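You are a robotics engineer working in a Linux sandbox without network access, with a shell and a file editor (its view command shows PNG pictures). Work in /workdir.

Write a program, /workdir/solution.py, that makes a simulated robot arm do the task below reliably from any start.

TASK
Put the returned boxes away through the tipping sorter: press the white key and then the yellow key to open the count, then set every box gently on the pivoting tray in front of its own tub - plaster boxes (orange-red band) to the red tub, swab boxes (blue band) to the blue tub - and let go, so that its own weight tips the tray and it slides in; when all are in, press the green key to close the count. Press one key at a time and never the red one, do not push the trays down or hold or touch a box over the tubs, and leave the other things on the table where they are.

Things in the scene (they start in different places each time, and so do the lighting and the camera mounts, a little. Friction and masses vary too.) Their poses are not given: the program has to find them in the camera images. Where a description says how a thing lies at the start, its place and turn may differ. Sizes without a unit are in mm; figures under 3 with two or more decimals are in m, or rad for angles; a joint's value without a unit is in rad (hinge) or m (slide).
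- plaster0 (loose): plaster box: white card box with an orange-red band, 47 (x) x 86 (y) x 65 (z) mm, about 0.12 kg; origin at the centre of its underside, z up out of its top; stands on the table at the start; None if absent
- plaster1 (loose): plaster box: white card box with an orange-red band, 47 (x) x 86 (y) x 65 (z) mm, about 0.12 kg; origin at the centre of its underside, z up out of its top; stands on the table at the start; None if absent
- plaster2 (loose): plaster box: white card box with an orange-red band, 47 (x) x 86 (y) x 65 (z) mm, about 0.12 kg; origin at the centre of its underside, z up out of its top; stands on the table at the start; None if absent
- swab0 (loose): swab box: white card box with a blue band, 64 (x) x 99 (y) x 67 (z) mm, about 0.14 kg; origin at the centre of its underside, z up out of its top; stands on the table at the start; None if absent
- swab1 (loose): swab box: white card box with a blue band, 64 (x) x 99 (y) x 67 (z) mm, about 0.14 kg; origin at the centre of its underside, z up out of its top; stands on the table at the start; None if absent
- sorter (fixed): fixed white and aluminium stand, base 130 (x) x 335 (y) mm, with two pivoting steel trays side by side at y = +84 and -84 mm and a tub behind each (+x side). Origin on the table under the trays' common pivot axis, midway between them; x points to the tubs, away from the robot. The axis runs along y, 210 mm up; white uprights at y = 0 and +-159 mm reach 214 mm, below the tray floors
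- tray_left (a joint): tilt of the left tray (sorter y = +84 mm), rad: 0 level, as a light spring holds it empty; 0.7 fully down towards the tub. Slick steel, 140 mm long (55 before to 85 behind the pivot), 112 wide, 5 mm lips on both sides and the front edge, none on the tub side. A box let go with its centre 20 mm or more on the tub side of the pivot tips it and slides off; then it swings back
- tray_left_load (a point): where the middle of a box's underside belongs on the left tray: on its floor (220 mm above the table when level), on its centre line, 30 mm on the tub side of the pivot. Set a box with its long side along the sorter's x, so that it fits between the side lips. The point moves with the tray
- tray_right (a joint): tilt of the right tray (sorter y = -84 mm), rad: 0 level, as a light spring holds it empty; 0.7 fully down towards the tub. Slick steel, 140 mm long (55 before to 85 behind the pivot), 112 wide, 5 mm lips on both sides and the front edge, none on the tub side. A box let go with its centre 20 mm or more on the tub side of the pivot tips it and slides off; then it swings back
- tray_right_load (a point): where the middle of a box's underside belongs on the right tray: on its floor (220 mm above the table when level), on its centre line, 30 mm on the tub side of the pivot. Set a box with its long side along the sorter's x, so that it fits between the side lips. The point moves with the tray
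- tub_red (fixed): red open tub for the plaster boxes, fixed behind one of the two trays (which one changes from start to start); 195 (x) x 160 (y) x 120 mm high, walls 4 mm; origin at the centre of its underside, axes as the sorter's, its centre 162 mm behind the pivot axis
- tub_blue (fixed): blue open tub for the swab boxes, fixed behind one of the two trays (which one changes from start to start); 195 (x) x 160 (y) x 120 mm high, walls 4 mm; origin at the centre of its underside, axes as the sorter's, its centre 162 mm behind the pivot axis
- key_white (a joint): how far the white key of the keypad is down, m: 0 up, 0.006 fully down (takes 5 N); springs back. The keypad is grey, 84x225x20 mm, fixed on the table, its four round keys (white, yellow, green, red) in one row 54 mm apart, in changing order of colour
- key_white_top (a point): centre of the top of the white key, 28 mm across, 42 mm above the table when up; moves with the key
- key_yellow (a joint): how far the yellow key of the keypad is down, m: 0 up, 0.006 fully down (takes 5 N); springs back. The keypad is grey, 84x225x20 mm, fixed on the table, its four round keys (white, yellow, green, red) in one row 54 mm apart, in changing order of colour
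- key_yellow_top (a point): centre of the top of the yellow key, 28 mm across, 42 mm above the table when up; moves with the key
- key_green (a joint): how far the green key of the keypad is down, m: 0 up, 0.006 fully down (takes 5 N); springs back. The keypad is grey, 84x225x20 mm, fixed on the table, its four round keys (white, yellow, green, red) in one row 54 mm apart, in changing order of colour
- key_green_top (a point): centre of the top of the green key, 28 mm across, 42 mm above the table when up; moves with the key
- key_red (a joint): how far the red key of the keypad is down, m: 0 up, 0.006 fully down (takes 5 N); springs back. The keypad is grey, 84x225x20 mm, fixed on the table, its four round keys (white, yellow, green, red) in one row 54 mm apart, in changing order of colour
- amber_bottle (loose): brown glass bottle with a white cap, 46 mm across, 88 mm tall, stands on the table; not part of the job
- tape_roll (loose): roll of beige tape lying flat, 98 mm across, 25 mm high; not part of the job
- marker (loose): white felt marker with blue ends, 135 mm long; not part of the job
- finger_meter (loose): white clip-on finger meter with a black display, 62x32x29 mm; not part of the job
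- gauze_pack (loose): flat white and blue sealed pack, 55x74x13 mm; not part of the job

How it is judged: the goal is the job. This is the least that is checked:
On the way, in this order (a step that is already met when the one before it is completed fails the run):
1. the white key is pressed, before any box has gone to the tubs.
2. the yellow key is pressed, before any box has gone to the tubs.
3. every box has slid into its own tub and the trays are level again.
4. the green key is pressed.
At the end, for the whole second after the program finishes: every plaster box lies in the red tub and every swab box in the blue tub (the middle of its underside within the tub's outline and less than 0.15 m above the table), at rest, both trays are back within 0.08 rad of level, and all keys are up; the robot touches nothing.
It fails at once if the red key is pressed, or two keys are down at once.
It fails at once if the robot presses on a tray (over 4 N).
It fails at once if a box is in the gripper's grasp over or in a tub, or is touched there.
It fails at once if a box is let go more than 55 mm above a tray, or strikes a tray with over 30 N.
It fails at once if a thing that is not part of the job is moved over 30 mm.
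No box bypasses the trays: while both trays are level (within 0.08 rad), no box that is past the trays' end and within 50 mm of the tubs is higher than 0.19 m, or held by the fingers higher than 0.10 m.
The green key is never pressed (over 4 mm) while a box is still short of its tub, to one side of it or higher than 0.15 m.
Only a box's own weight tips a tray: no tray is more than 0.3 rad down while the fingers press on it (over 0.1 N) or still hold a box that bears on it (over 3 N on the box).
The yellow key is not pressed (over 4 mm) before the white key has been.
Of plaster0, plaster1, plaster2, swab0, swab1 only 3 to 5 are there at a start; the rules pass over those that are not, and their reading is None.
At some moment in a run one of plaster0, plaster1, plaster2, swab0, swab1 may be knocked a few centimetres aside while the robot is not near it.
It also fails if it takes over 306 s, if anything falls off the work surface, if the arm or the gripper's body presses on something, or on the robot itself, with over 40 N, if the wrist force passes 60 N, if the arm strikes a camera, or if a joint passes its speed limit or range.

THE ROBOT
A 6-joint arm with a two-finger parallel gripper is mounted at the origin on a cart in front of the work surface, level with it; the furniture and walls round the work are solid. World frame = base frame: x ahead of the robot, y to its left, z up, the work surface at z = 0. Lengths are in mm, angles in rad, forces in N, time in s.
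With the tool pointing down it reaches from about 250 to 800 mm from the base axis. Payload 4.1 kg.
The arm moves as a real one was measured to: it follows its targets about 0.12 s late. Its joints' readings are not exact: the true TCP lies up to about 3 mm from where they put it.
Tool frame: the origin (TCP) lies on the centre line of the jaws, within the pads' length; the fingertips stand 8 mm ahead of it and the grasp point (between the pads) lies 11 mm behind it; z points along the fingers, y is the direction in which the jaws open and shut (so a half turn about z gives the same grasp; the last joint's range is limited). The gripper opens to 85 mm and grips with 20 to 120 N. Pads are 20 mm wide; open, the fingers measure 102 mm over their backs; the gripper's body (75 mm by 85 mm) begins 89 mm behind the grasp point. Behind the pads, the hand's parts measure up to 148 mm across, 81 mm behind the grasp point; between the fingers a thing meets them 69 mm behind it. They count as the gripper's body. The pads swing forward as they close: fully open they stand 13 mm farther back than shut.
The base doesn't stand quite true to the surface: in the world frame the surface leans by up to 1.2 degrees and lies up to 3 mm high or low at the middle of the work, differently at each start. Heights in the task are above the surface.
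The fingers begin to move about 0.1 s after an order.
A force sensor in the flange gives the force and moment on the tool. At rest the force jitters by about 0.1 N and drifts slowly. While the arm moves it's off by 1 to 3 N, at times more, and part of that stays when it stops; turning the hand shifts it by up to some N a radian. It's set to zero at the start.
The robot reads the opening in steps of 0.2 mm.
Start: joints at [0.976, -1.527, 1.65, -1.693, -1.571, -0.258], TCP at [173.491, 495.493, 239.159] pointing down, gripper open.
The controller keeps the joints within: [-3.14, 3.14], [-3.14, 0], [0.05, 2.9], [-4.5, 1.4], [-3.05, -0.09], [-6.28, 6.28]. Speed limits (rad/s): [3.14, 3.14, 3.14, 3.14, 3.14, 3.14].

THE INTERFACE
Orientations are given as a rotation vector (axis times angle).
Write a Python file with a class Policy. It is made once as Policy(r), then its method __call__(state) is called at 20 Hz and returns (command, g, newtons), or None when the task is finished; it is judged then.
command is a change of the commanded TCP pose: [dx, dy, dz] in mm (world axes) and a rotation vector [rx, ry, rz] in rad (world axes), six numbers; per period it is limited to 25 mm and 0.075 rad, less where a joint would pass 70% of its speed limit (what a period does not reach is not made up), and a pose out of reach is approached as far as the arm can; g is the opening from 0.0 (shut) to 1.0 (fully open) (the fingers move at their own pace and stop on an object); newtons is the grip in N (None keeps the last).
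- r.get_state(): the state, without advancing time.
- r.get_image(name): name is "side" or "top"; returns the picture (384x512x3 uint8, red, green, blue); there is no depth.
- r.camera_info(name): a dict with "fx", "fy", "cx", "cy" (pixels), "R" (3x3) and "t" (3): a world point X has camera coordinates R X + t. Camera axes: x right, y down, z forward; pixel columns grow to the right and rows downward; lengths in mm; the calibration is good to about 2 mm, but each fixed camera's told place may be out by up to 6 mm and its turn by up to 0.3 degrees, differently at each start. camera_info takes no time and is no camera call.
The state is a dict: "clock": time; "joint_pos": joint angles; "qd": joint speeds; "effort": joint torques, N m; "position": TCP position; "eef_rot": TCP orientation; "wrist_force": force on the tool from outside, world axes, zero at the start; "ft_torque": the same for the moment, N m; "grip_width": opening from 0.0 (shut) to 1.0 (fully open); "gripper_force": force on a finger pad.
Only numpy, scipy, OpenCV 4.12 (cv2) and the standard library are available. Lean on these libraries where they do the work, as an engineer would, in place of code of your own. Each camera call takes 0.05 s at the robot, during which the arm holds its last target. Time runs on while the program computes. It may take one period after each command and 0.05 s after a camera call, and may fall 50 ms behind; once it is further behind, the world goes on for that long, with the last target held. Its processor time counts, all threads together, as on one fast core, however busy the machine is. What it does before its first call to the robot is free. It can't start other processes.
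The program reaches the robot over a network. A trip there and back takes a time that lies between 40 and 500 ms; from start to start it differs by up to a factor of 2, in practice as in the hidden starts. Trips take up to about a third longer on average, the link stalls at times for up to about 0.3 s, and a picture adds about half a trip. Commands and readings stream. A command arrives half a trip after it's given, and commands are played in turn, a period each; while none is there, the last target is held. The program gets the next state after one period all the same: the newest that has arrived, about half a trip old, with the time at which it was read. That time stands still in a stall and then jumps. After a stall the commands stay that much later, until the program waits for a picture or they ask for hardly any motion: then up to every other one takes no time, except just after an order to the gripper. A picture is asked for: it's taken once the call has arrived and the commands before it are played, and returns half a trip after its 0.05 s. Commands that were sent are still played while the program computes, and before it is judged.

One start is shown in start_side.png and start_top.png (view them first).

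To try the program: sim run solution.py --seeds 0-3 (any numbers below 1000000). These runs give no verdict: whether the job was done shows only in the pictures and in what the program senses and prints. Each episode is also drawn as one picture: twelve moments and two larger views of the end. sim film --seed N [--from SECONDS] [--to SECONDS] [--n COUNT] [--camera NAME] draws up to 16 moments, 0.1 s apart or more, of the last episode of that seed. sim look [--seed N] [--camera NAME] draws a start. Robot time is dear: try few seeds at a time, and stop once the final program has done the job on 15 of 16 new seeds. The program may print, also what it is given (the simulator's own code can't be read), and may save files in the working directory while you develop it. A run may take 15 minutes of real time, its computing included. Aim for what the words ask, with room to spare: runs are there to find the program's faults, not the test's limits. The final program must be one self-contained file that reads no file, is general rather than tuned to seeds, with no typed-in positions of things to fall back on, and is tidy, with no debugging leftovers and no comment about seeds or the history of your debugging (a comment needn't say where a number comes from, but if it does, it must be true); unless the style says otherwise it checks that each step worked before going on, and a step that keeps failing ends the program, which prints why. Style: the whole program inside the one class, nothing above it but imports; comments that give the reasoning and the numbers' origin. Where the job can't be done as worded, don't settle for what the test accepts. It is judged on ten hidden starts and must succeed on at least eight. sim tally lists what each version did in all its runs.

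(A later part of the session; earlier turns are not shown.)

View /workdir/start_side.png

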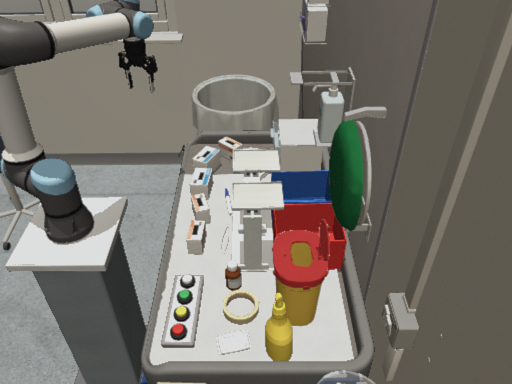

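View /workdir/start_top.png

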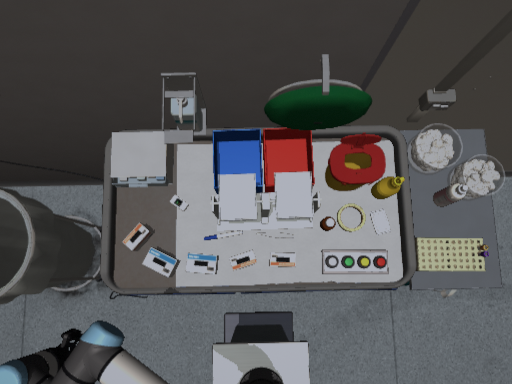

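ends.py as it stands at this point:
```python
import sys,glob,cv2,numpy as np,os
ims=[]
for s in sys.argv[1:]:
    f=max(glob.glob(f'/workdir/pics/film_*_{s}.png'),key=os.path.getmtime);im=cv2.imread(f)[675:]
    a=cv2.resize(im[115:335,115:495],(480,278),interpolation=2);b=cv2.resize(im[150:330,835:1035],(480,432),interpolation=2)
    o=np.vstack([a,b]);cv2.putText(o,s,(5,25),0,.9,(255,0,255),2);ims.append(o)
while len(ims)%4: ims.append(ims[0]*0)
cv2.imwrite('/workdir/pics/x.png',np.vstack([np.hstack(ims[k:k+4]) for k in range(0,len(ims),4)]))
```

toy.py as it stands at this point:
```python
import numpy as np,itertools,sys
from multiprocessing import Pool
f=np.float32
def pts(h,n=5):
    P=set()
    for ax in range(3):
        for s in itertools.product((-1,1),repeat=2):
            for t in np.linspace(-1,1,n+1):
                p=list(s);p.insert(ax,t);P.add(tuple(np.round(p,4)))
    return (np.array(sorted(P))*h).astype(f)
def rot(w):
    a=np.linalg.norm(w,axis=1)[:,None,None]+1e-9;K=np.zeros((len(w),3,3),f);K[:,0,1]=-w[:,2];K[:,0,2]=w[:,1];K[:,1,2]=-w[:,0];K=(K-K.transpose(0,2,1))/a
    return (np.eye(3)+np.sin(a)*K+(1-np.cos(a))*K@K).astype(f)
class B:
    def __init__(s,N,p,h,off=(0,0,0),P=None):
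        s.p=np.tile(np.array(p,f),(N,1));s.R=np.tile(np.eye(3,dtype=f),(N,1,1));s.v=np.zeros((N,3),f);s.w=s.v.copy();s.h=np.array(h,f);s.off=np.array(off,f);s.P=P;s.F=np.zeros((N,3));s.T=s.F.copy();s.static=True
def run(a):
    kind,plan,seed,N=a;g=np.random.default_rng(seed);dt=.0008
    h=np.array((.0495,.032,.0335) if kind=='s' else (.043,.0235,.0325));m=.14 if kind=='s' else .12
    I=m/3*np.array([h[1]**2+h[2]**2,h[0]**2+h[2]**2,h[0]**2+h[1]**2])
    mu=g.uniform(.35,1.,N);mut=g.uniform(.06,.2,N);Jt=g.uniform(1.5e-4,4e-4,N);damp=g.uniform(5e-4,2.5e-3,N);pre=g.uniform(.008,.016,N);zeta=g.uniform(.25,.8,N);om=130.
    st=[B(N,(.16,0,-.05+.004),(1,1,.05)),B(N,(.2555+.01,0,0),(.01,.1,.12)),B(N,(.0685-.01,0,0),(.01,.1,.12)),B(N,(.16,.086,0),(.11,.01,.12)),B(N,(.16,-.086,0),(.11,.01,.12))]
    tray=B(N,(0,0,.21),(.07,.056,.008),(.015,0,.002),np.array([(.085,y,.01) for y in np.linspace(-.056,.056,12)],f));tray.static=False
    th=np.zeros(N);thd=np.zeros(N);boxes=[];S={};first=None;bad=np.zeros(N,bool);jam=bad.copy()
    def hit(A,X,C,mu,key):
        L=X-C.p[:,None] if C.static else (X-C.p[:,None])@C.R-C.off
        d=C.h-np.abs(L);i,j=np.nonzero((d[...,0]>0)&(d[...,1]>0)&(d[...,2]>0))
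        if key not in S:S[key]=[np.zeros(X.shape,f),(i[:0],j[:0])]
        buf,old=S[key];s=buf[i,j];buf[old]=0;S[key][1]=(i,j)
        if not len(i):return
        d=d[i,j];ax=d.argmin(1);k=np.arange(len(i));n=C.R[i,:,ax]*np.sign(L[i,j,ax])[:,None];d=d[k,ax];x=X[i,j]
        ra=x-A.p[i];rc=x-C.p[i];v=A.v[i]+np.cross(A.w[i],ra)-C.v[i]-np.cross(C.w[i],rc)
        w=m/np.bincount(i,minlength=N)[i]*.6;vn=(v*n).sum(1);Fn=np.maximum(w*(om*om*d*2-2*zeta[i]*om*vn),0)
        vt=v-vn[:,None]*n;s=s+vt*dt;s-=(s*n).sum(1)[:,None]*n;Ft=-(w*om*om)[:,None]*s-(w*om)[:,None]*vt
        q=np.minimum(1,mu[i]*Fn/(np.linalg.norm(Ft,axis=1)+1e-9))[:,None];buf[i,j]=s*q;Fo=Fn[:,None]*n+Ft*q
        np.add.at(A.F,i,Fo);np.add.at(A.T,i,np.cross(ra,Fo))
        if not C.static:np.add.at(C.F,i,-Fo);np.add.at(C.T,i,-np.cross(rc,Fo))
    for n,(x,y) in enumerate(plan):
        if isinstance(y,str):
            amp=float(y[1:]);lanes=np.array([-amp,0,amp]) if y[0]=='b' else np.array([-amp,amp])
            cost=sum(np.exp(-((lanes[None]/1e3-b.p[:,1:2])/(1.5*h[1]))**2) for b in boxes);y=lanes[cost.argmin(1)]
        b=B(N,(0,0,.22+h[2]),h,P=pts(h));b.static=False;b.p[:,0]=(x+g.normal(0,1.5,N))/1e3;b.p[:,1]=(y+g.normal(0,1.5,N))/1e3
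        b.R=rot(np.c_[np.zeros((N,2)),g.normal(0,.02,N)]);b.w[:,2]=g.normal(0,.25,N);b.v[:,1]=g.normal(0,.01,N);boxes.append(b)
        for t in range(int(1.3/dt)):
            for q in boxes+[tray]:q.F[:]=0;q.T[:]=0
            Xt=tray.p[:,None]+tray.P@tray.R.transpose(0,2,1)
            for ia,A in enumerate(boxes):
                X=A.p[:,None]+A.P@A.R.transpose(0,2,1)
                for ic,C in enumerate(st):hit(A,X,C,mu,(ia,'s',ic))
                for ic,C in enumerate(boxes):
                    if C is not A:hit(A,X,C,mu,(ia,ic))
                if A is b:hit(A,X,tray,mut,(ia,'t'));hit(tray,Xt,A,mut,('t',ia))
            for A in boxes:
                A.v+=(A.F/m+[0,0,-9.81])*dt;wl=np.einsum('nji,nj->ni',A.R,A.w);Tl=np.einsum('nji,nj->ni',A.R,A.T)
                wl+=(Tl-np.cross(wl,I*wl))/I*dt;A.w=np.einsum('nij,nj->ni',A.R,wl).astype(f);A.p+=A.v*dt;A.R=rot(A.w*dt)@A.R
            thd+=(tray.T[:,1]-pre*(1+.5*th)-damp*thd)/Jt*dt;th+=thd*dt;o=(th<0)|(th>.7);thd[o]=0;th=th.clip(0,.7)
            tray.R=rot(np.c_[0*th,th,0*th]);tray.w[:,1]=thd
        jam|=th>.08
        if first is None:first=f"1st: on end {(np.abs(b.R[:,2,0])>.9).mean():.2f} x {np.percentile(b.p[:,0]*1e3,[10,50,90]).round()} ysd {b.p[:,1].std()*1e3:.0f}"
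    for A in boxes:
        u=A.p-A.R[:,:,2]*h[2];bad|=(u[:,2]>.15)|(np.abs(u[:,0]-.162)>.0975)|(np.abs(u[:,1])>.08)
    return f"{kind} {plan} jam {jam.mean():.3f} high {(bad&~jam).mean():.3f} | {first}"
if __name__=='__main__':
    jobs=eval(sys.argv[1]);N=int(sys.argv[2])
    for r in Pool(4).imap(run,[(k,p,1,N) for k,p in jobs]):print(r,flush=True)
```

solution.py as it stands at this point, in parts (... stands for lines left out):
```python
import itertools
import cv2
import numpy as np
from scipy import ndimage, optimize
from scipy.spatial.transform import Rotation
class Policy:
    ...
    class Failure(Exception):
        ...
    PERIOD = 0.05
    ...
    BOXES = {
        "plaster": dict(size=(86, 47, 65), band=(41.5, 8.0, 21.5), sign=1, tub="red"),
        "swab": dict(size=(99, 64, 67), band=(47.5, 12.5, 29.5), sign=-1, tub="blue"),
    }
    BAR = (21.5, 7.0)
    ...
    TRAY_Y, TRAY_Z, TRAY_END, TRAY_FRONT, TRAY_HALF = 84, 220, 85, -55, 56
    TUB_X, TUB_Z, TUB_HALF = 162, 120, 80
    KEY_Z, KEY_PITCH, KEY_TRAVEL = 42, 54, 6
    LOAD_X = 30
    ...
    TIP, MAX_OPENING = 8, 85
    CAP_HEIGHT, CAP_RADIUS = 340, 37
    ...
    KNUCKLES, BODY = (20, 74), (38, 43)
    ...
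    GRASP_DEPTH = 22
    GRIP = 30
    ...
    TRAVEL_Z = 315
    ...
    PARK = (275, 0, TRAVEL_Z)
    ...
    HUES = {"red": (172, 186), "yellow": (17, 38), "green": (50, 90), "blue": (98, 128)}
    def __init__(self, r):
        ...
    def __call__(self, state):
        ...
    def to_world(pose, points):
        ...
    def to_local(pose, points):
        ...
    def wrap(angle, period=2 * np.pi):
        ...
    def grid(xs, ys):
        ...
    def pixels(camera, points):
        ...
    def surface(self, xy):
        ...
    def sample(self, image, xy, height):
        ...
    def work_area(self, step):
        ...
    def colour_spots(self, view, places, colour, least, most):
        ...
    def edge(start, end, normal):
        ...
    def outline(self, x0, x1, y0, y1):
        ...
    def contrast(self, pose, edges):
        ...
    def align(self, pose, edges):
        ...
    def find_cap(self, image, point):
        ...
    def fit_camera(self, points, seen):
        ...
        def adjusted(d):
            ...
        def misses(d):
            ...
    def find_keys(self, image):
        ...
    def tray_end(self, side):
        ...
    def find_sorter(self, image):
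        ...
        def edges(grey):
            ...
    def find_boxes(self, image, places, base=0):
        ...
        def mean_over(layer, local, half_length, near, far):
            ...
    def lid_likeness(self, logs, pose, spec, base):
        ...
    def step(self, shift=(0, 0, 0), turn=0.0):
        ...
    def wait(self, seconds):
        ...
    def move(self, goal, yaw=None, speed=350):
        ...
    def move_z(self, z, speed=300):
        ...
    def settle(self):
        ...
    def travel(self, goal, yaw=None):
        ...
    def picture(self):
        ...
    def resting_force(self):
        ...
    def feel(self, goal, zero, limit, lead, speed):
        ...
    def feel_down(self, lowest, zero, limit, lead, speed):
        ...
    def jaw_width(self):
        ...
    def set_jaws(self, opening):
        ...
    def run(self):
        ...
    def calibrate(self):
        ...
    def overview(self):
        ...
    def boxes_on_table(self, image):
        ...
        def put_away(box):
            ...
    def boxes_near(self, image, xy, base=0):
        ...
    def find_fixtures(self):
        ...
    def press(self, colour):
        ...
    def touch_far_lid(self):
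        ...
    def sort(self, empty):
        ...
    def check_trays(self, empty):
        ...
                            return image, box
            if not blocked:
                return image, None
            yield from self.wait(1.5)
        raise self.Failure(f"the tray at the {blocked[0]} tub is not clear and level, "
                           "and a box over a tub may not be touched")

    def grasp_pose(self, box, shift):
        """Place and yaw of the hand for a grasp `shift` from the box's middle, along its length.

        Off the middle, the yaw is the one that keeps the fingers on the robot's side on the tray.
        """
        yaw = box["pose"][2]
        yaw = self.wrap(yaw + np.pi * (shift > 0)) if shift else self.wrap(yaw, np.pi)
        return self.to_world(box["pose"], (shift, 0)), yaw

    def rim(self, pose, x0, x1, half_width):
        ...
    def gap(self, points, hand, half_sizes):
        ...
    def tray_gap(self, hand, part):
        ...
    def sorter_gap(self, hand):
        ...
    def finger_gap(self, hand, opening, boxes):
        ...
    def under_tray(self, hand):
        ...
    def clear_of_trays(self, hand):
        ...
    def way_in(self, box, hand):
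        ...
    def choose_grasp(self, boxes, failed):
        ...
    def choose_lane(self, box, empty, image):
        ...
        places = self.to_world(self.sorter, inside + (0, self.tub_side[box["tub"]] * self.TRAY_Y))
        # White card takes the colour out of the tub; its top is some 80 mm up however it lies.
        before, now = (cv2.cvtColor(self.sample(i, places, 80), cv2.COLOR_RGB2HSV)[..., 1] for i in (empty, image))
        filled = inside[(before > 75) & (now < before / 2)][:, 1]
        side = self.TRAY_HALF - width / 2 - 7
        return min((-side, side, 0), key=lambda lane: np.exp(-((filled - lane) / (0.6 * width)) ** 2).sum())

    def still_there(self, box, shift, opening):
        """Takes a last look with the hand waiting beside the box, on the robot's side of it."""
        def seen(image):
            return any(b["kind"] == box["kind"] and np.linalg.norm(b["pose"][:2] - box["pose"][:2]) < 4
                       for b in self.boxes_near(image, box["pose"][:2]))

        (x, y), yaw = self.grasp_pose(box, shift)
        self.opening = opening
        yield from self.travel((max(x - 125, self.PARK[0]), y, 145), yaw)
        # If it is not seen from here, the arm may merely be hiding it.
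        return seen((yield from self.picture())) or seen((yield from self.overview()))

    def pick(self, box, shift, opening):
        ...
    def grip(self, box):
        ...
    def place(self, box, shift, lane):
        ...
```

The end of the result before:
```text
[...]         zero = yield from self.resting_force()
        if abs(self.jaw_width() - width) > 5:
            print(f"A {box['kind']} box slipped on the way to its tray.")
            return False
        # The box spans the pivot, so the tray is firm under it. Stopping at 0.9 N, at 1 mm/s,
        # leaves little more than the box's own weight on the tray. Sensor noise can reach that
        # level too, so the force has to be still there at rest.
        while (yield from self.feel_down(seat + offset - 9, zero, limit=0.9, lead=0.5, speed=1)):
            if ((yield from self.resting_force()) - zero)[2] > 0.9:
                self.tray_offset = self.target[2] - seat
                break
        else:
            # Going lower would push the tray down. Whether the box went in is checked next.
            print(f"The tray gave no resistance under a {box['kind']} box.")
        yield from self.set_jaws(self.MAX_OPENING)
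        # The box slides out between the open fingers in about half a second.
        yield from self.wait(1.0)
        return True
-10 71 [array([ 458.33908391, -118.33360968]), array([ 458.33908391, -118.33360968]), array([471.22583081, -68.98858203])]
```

```bash
cd /workdir; python3 - <<'E'
s=open('solution.py').read()
h=lambda t:'    # '+'-'*66+' '+t+'\n\n'
s=s.replace('    def grasp_pose(',h('planning a transfer')+'    def grasp_pose(').replace('    def still_there(',h('handling a box')+'    def still_there(')
open('solution.py','w').write(s)
E
md5sum solution.py; sim run solution.py --seeds 600-607 | grep -v -e drawn -e printed; python3 ends.py 600 601 602 603 604 605 606 607
```

View /workdir/pics/x.png

```text
d1575e32b1141b524a7d145718230d29  solution.py
seed 600: ran (141.73 s, 6.92 s of it while the program computed)
  peaks (forces smoothed over 0.04 s; joint_speed as a share of its limit): {'wrist_N': 11.16, 'joint_speed': 0.55}
    Done at 140 s: 3 boxes put away, count closed.
seed 601: ran (203.25 s, 10.38 s of it while the program computed)
  peaks (forces smoothed over 0.04 s; joint_speed as a share of its limit): {'wrist_N': 11.43, 'joint_speed': 0.41}
    Done at 202 s: 5 boxes put away, count closed.
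seed 602: ran (176.62 s, 12.22 s of it while the program computed)
  peaks (forces smoothed over 0.04 s; joint_speed as a share of its limit): {'wrist_N': 11.87, 'joint_speed': 0.47}
    Done at 175 s: 4 boxes put away, count closed.
seed 603: ran (178.26 s, 7.89 s of it while the program computed)
  peaks (forces smoothed over 0.04 s; joint_speed as a share of its limit): {'wrist_N': 12.81, 'joint_speed': 0.54}
    Done at 177 s: 4 boxes put away, count closed.
seed 604: ran (144.43 s, 7.97 s of it while the program computed)
  peaks (forces smoothed over 0.04 s; joint_speed as a share of its limit): {'wrist_N': 12.29, 'joint_speed': 0.51}
    Done at 143 s: 3 boxes put away, count closed.
seed 605: ran (143.43 s, 8.2 s of it while the program computed)
  peaks (forces smoothed over 0.04 s; joint_speed as a share of its limit): {'wrist_N': 14.25, 'joint_speed': 0.53}
    Done at 142 s: 3 boxes put away, count closed.
seed 606: ran (209.94 s, 10.7 s of it while the program computed)
  peaks (forces smoothed over 0.04 s; joint_speed as a share of its limit): {'wrist_N': 13.03, 'joint_speed': 0.54}
    A plaster box has moved 44 mm since the last look.
    Done at 209 s: 5 boxes put away, count closed.
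seed 607: ran (209.37 s, 10.48 s of it while the program computed)
  peaks (forces smoothed over 0.04 s; joint_speed as a share of its limit): {'wrist_N': 12.65, 'joint_speed': 0.54}
    Done at 208 s: 5 boxes put away, count closed.
8 run
```

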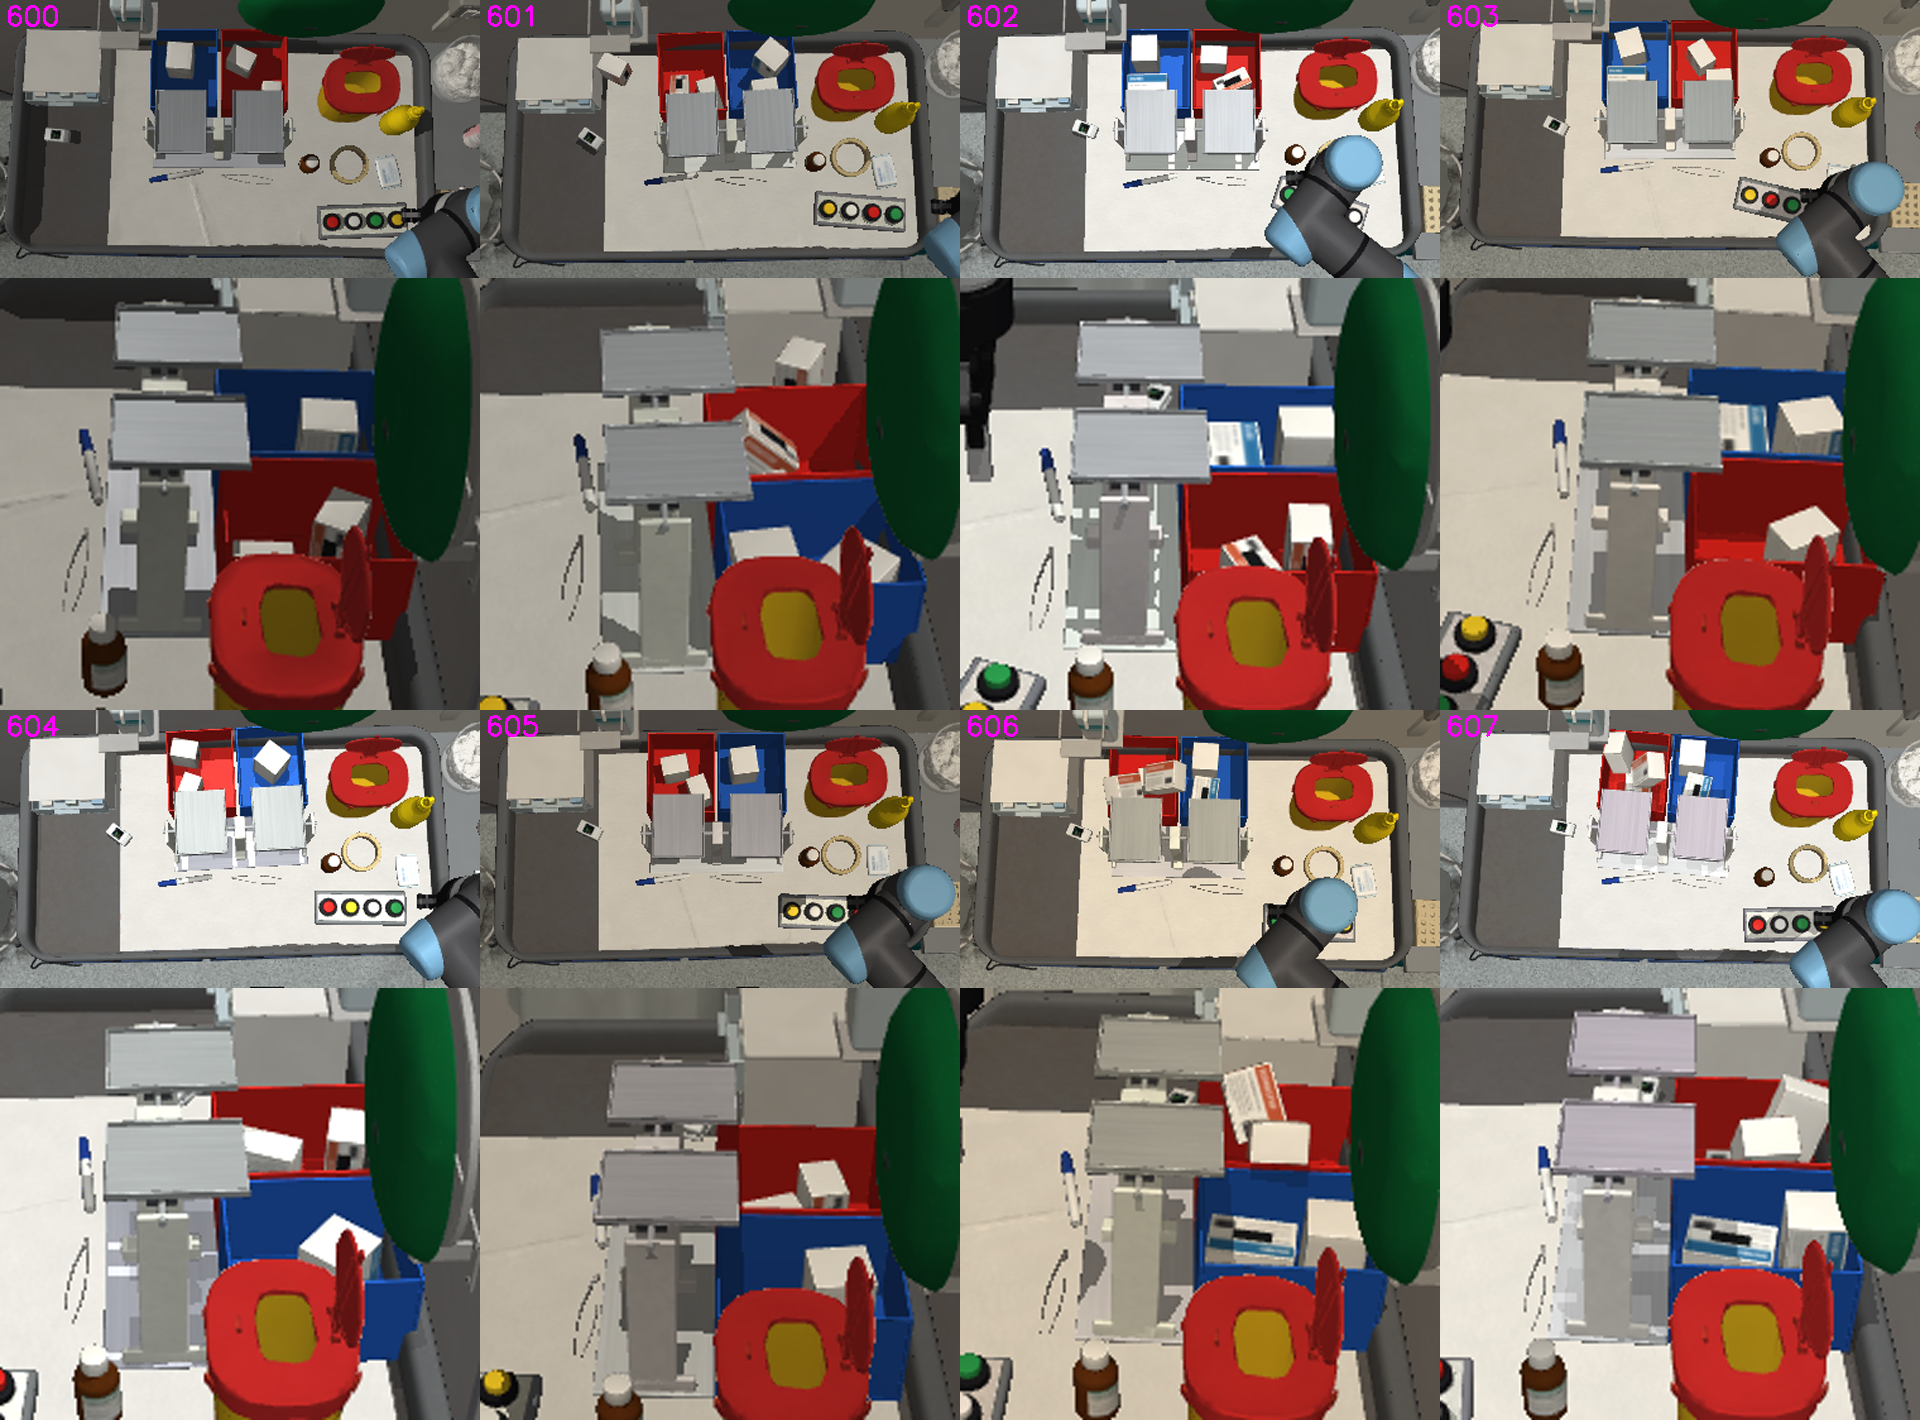

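```bash
cd /workdir; sim film --seed 601 --from 60 --to 140 --n 16 --camera top; sim look --seed 600 --camera top
```

```text
picture: /workdir/pics/part_17_601.png
picture: /workdir/pics/look_7.png
```

View /workdir/pics/part_17_601.png

View /workdir/pics/look_7.png

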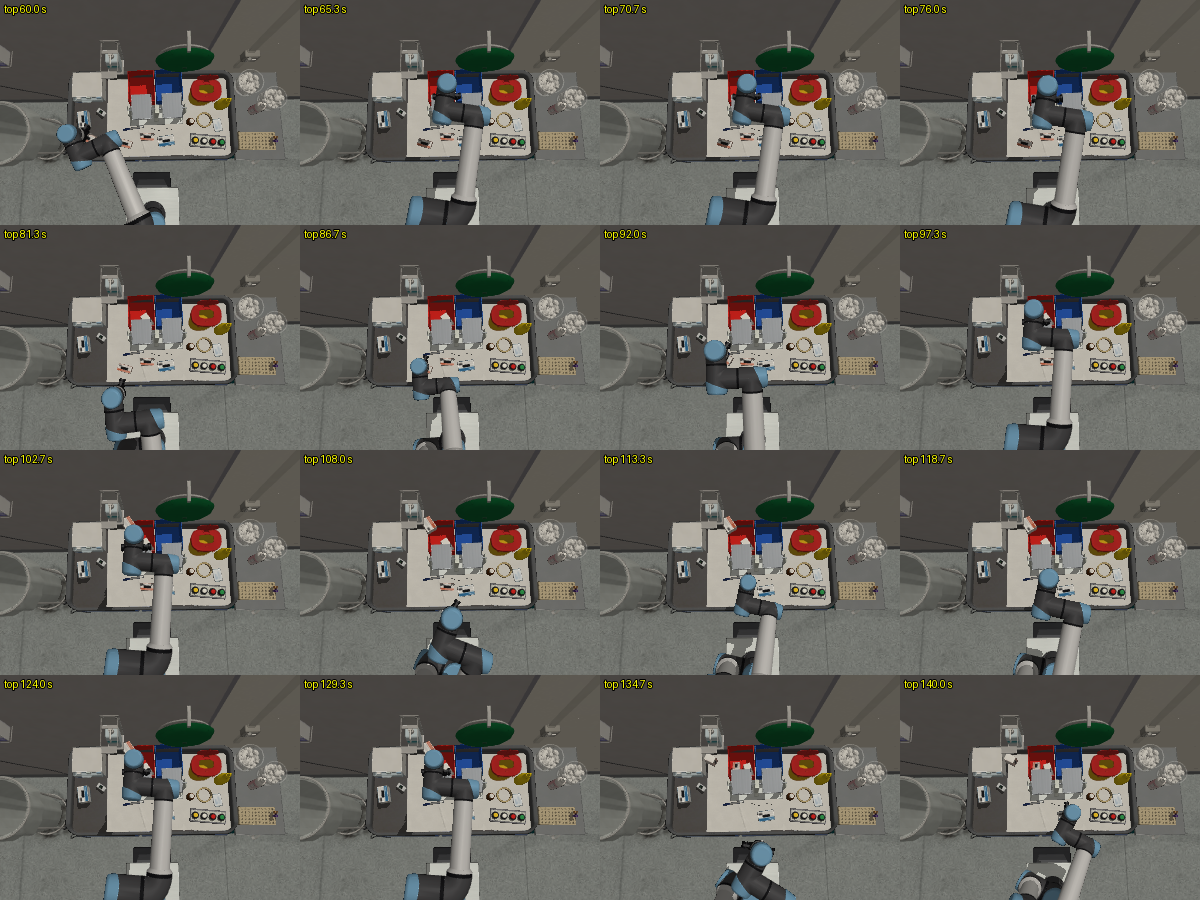

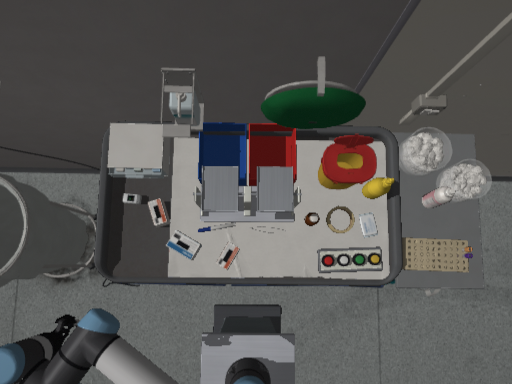

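```bash
cd /workdir; export OMP_NUM_THREADS=1 OPENBLAS_NUM_THREADS=1; python3 - <<'E'
s=open('toy.py').read()
s=s.replace("kind,plan,seed,N=a;","kind,plan,seed,N,Q=a;")
s=s.replace("    tray=B(","    rim=B(N,(.3,0,0),(.05,.1,.04));rim.p[:,0]=g.uniform(.28,.31,N)\n    if Q['rim']:st.append(rim)\n    tray=B(")
s=s.replace("mu=g.uniform(.35,1.,N);mut=g.uniform(.06,.2,N)","mu=Q['mu']*g.uniform(.75,1.25,N);mut=Q['mut']*g.uniform(.75,1.25,N)").replace("zeta=g.uniform(.25,.8,N);om=130.","om=Q['om']")
a=s.index("        if key not in S");b=s.index("        if not len(i)");s=s[:a]+s[b:]
a=s.index("        w=m/np.bincount");b=s.index("        np.add.at(A.F")
s=s[:a]+'''        w=m/np.bincount(i,minlength=N)[i]*.7;vn=(v*n).sum(1);fn=w*(om*om*d*2-2*om*vn*Q['z'])
        vt=v-vn[:,None]*n;sp=np.linalg.norm(vt,axis=1)+1e-9;ft=w*2*om*sp;u=mu[i];out=ft>u*fn
        Fn=np.where(out,np.maximum(fn+u*ft,0)/(1+u*u),fn);Ft=np.where(out,u*Fn,ft);Fo=Fn[:,None]*n-vt*(Ft/sp)[:,None]
'''+s[b:]
s=s.replace("np.c_[np.zeros((N,2)),g.normal(0,.02,N)]","np.c_[g.normal(0,.012,N),np.zeros(N),g.normal(0,.02,N)]")
s=s.replace("        for t in range(int(1.3/dt)):\n","        tr=[]\n        for t in range(int(1.3/dt)):\n            if t%125==0 and 0<t<800:tr.append((int(np.median(b.p[:,0])*1e3),round(float(np.median(th)),2)))\n")
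s=s.replace("ysd {b.p[:,1].std()*1e3:.0f}","y {b.p[:,1].mean()*1e3:.0f} sd {b.p[:,1].std()*1e3:.0f} {tr if len(plan)==1 else ''}")
s=s.replace('return f"{kind} {plan}','return f"{kind} {list(Q.values())} {plan}')
s=s.replace("[(k,p,1,N) for k,p in jobs]","[(k,p,1,N,dict(zip(('mu','mut','om','z','rim'),q))) for k,p,q in jobs]")
open('toy4.py','w').write(s)
E
time python3 toy4.py "[(k,[(30,0)],(mu,.12,om,z,rim)) for mu in(.4,.7,1.) for om,z in((100,1),(200,1),(200,.5)) for rim in (0,1) for k in 'sp']" 150
```

```text
s [0.4, 0.12, 100, 1, 0] [(30, 0)] jam 0.000 high 0.000 | 1st: on end 0.72 x [204. 220. 222.] y -0 sd 6 [(35, 0.19), (55, 0.68), (106, 0.7), (181, 0.57), (220, 0.12), (220, 0.0)]
p [0.4, 0.12, 100, 1, 0] [(30, 0)] jam 0.000 high 0.000 | 1st: on end 0.53 x [209. 216. 222.] y -0 sd 7 [(35, 0.17), (54, 0.62), (92, 0.7), (159, 0.59), (216, 0.12), (216, 0.0)]
s [0.4, 0.12, 100, 1, 1] [(30, 0)] jam 0.000 high 0.000 | 1st: on end 0.52 x [129. 201. 221.] y -1 sd 8 [(35, 0.19), (55, 0.68), (106, 0.7), (181, 0.57), (193, 0.12), (197, 0.0)]
p [0.4, 0.12, 100, 1, 1] [(30, 0)] jam 0.000 high 0.000 | 1st: on end 0.48 x [181. 201. 219.] y -1 sd 7 [(35, 0.17), (54, 0.62), (92, 0.7), (159, 0.59), (189, 0.12), (202, 0.0)]
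s [0.4, 0.12, 200, 1, 0] [(30, 0)] jam 0.000 high 0.000 | 1st: on end 0.92 x [206. 217. 220.] y -1 sd 8 [(35, 0.19), (56, 0.68), (114, 0.7), (192, 0.52), (217, 0.01), (217, 0.0)]
p [0.4, 0.12, 200, 1, 0] [(30, 0)] jam 0.000 high 0.000 | 1st: on end 0.71 x [199. 216. 221.] y -0 sd 8 [(35, 0.17), (54, 0.62), (100, 0.7), (174, 0.57), (217, 0.09), (216, 0.0)]
s [0.4, 0.12, 200, 1, 1] [(30, 0)] jam 0.000 high 0.000 | 1st: on end 0.73 x [130. 199. 218.] y 0 sd 11 [(35, 0.19), (56, 0.68), (114, 0.7), (187, 0.52), (206, 0.01), (196, 0.0)]
p [0.4, 0.12, 200, 1, 1] [(30, 0)] jam 0.000 high 0.000 | 1st: on end 0.66 x [164. 195. 218.] y -1 sd 11 [(35, 0.17), (54, 0.62), (100, 0.7), (174, 0.57), (203, 0.09), (196, 0.0)]
s [0.4, 0.12, 200, 0.5, 0] [(30, 0)] jam 0.000 high 0.000 | 1st: on end 0.89 x [195. 211. 215.] y -0 sd 7 [(35, 0.19), (56, 0.68), (113, 0.7), (189, 0.53), (211, 0.03), (210, 0.0)]
p [0.4, 0.12, 200, 0.5, 0] [(30, 0)] jam 0.000 high 0.000 | 1st: on end 0.76 x [169. 202. 215.] y 0 sd 11 [(35, 0.17), (53, 0.62), (100, 0.7), (171, 0.54), (206, 0.04), (204, 0.0)]
s [0.4, 0.12, 200, 0.5, 1] [(30, 0)] jam 0.000 high 0.000 | 1st: on end 0.78 x [141. 194. 212.] y 1 sd 10 [(35, 0.19), (56, 0.68), (113, 0.7), (186, 0.53), (201, 0.03), (194, 0.0)]
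p [0.4, 0.12, 200, 0.5, 1] [(30, 0)] jam 0.000 high 0.000 | 1st: on end 0.67 x [154. 185. 211.] y -0 sd 15 [(35, 0.17), (53, 0.62), (100, 0.7), (171, 0.54), (200, 0.04), (194, 0.0)]
s [0.7, 0.12, 100, 1, 0] [(30, 0)] jam 0.000 high 0.000 | 1st: on end 0.72 x [203. 220. 222.] y -0 sd 5 [(35, 0.19), (55, 0.68), (106, 0.7), (181, 0.57), (220, 0.12), (220, 0.0)]
p [0.7, 0.12, 100, 1, 0] [(30, 0)] jam 0.000 high 0.000 | 1st: on end 0.53 x [205. 211. 221.] y -1 sd 6 [(35, 0.17), (54, 0.62), (92, 0.7), (159, 0.59), (212, 0.12), (207, 0.0)]
s [0.7, 0.12, 100, 1, 1] [(30, 0)] jam 0.000 high 0.000 | 1st: on end 0.51 x [127. 201. 221.] y -1 sd 8 [(35, 0.19), (55, 0.68), (106, 0.7), (181, 0.57), (185, 0.12), (197, 0.0)]
p [0.7, 0.12, 100, 1, 1] [(30, 0)] jam 0.000 high 0.000 | 1st: on end 0.47 x [181. 202. 215.] y -1 sd 7 [(35, 0.17), (54, 0.62), (92, 0.7), (159, 0.59), (181, 0.12), (199, 0.0)]
s [0.7, 0.12, 200, 1, 0] [(30, 0)] jam 0.000 high 0.000 | 1st: on end 0.92 x [200. 218. 221.] y -1 sd 6 [(35, 0.19), (56, 0.68), (114, 0.7), (192, 0.52), (217, 0.01), (217, 0.0)]
p [0.7, 0.12, 200, 1, 0] [(30, 0)] jam 0.000 high 0.000 | 1st: on end 0.71 x [186. 208. 221.] y 0 sd 8 [(35, 0.17), (54, 0.62), (100, 0.7), (174, 0.57), (210, 0.09), (208, 0.0)]
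s [0.7, 0.12, 200, 1, 1] [(30, 0)] jam 0.000 high 0.000 | 1st: on end 0.71 x [128. 200. 219.] y -1 sd 11 [(35, 0.19), (56, 0.68), (114, 0.7), (186, 0.52), (205, 0.01), (197, 0.0)]
p [0.7, 0.12, 200, 1, 1] [(30, 0)] jam 0.000 high 0.000 | 1st: on end 0.63 x [173. 194. 215.] y 0 sd 12 [(35, 0.17), (54, 0.62), (100, 0.7), (174, 0.57), (203, 0.09), (193, 0.0)]
s [0.7, 0.12, 200, 0.5, 0] [(30, 0)] jam 0.000 high 0.000 | 1st: on end 0.89 x [197. 214. 219.] y -1 sd 6 [(35, 0.19), (56, 0.68), (113, 0.7), (189, 0.53), (211, 0.03), (214, 0.0)]
p [0.7, 0.12, 200, 0.5, 0] [(30, 0)] jam 0.000 high 0.000 | 1st: on end 0.77 x [160. 194. 218.] y 1 sd 12 [(35, 0.17), (53, 0.62), (100, 0.7), (171, 0.54), (201, 0.04), (196, 0.0)]
s [0.7, 0.12, 200, 0.5, 1] [(30, 0)] jam 0.000 high 0.000 | 1st: on end 0.76 x [127. 197. 216.] y 1 sd 10 [(35, 0.19), (56, 0.68), (113, 0.7), (185, 0.53), (199, 0.03), (195, 0.0)]
p [0.7, 0.12, 200, 0.5, 1] [(30, 0)] jam 0.000 high 0.000 | 1st: on end 0.66 x [155. 179. 212.] y -0 sd 15 [(35, 0.17), (53, 0.62), (100, 0.7), (171, 0.54), (198, 0.04), (189, 0.0)]
s [1.0, 0.12, 100, 1, 0] [(30, 0)] jam 0.000 high 0.000 | 1st: on end 0.72 x [194. 219. 222.] y -0 sd 5 [(35, 0.19), (55, 0.68), (106, 0.7), (181, 0.57), (218, 0.12), (219, 0.0)]
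p [1.0, 0.12, 100, 1, 0] [(30, 0)] jam 0.000 high 0.000 | 1st: on end 0.53 x [191. 206. 216.] y -0 sd 6 [(35, 0.17), (54, 0.62), (92, 0.7), (159, 0.59), (211, 0.12), (205, 0.0)]
s [1.0, 0.12, 100, 1, 1] [(30, 0)] jam 0.000 high 0.000 | 1st: on end 0.49 x [128. 195. 220.] y -0 sd 8 [(35, 0.19), (55, 0.68), (106, 0.7), (181, 0.57), (184, 0.12), (195, 0.0)]
p [1.0, 0.12, 100, 1, 1] [(30, 0)] jam 0.000 high 0.000 | 1st: on end 0.48 x [180. 196. 212.] y -1 sd 6 [(35, 0.17), (54, 0.62), (92, 0.7), (159, 0.59), (181, 0.12), (199, 0.0)]
s [1.0, 0.12, 200, 1, 0] [(30, 0)] jam 0.000 high 0.000 | 1st: on end 0.92 x [197. 217. 221.] y -1 sd 6 [(35, 0.19), (56, 0.68), (114, 0.7), (192, 0.52), (215, 0.01), (216, 0.0)]
p [1.0, 0.12, 200, 1, 0] [(30, 0)] jam 0.000 high 0.000 | 1st: on end 0.71 x [179. 202. 221.] y 1 sd 10 [(35, 0.17), (54, 0.62), (100, 0.7), (174, 0.57), (208, 0.09), (200, 0.0)]
s [1.0, 0.12, 200, 1, 1] [(30, 0)] jam 0.000 high 0.000 | 1st: on end 0.70 x [128. 201. 218.] y -0 sd 11 [(35, 0.19), (56, 0.68), (114, 0.7), (186, 0.52), (205, 0.01), (199, 0.0)]
p [1.0, 0.12, 200, 1, 1] [(30, 0)] jam 0.000 high 0.000 | 1st: on end 0.63 x [169. 192. 213.] y 1 sd 12 [(35, 0.17), (54, 0.62), (100, 0.7), (174, 0.57), (202, 0.09), (191, 0.0)]
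s [1.0, 0.12, 200, 0.5, 0] [(30, 0)] jam 0.000 high 0.000 | 1st: on end 0.89 x [196. 215. 219.] y -1 sd 7 [(35, 0.19), (56, 0.68), (113, 0.7), (189, 0.53), (211, 0.03), (215, 0.0)]
p [1.0, 0.12, 200, 0.5, 0] [(30, 0)] jam 0.000 high 0.000 | 1st: on end 0.76 x [159. 191. 219.] y 0 sd 12 [(35, 0.17), (53, 0.62), (100, 0.7), (171, 0.54), (200, 0.04), (195, 0.0)]
s [1.0, 0.12, 200, 0.5, 1] [(30, 0)] jam 0.000 high 0.000 | 1st: on end 0.74 x [125. 197. 216.] y 0 sd 10 [(35, 0.19), (56, 0.68), (113, 0.7), (185, 0.53), (199, 0.03), (192, 0.0)]
p [1.0, 0.12, 200, 0.5, 1] [(30, 0)] jam 0.000 high 0.000 | 1st: on end 0.67 x [154. 180. 213.] y -1 sd 15 [(35, 0.17), (53, 0.62), (100, 0.7), (171, 0.54), (198, 0.04), (191, 0.0)]

real	0m43.301s
user	2m36.934s
sys	0m6.338s
```

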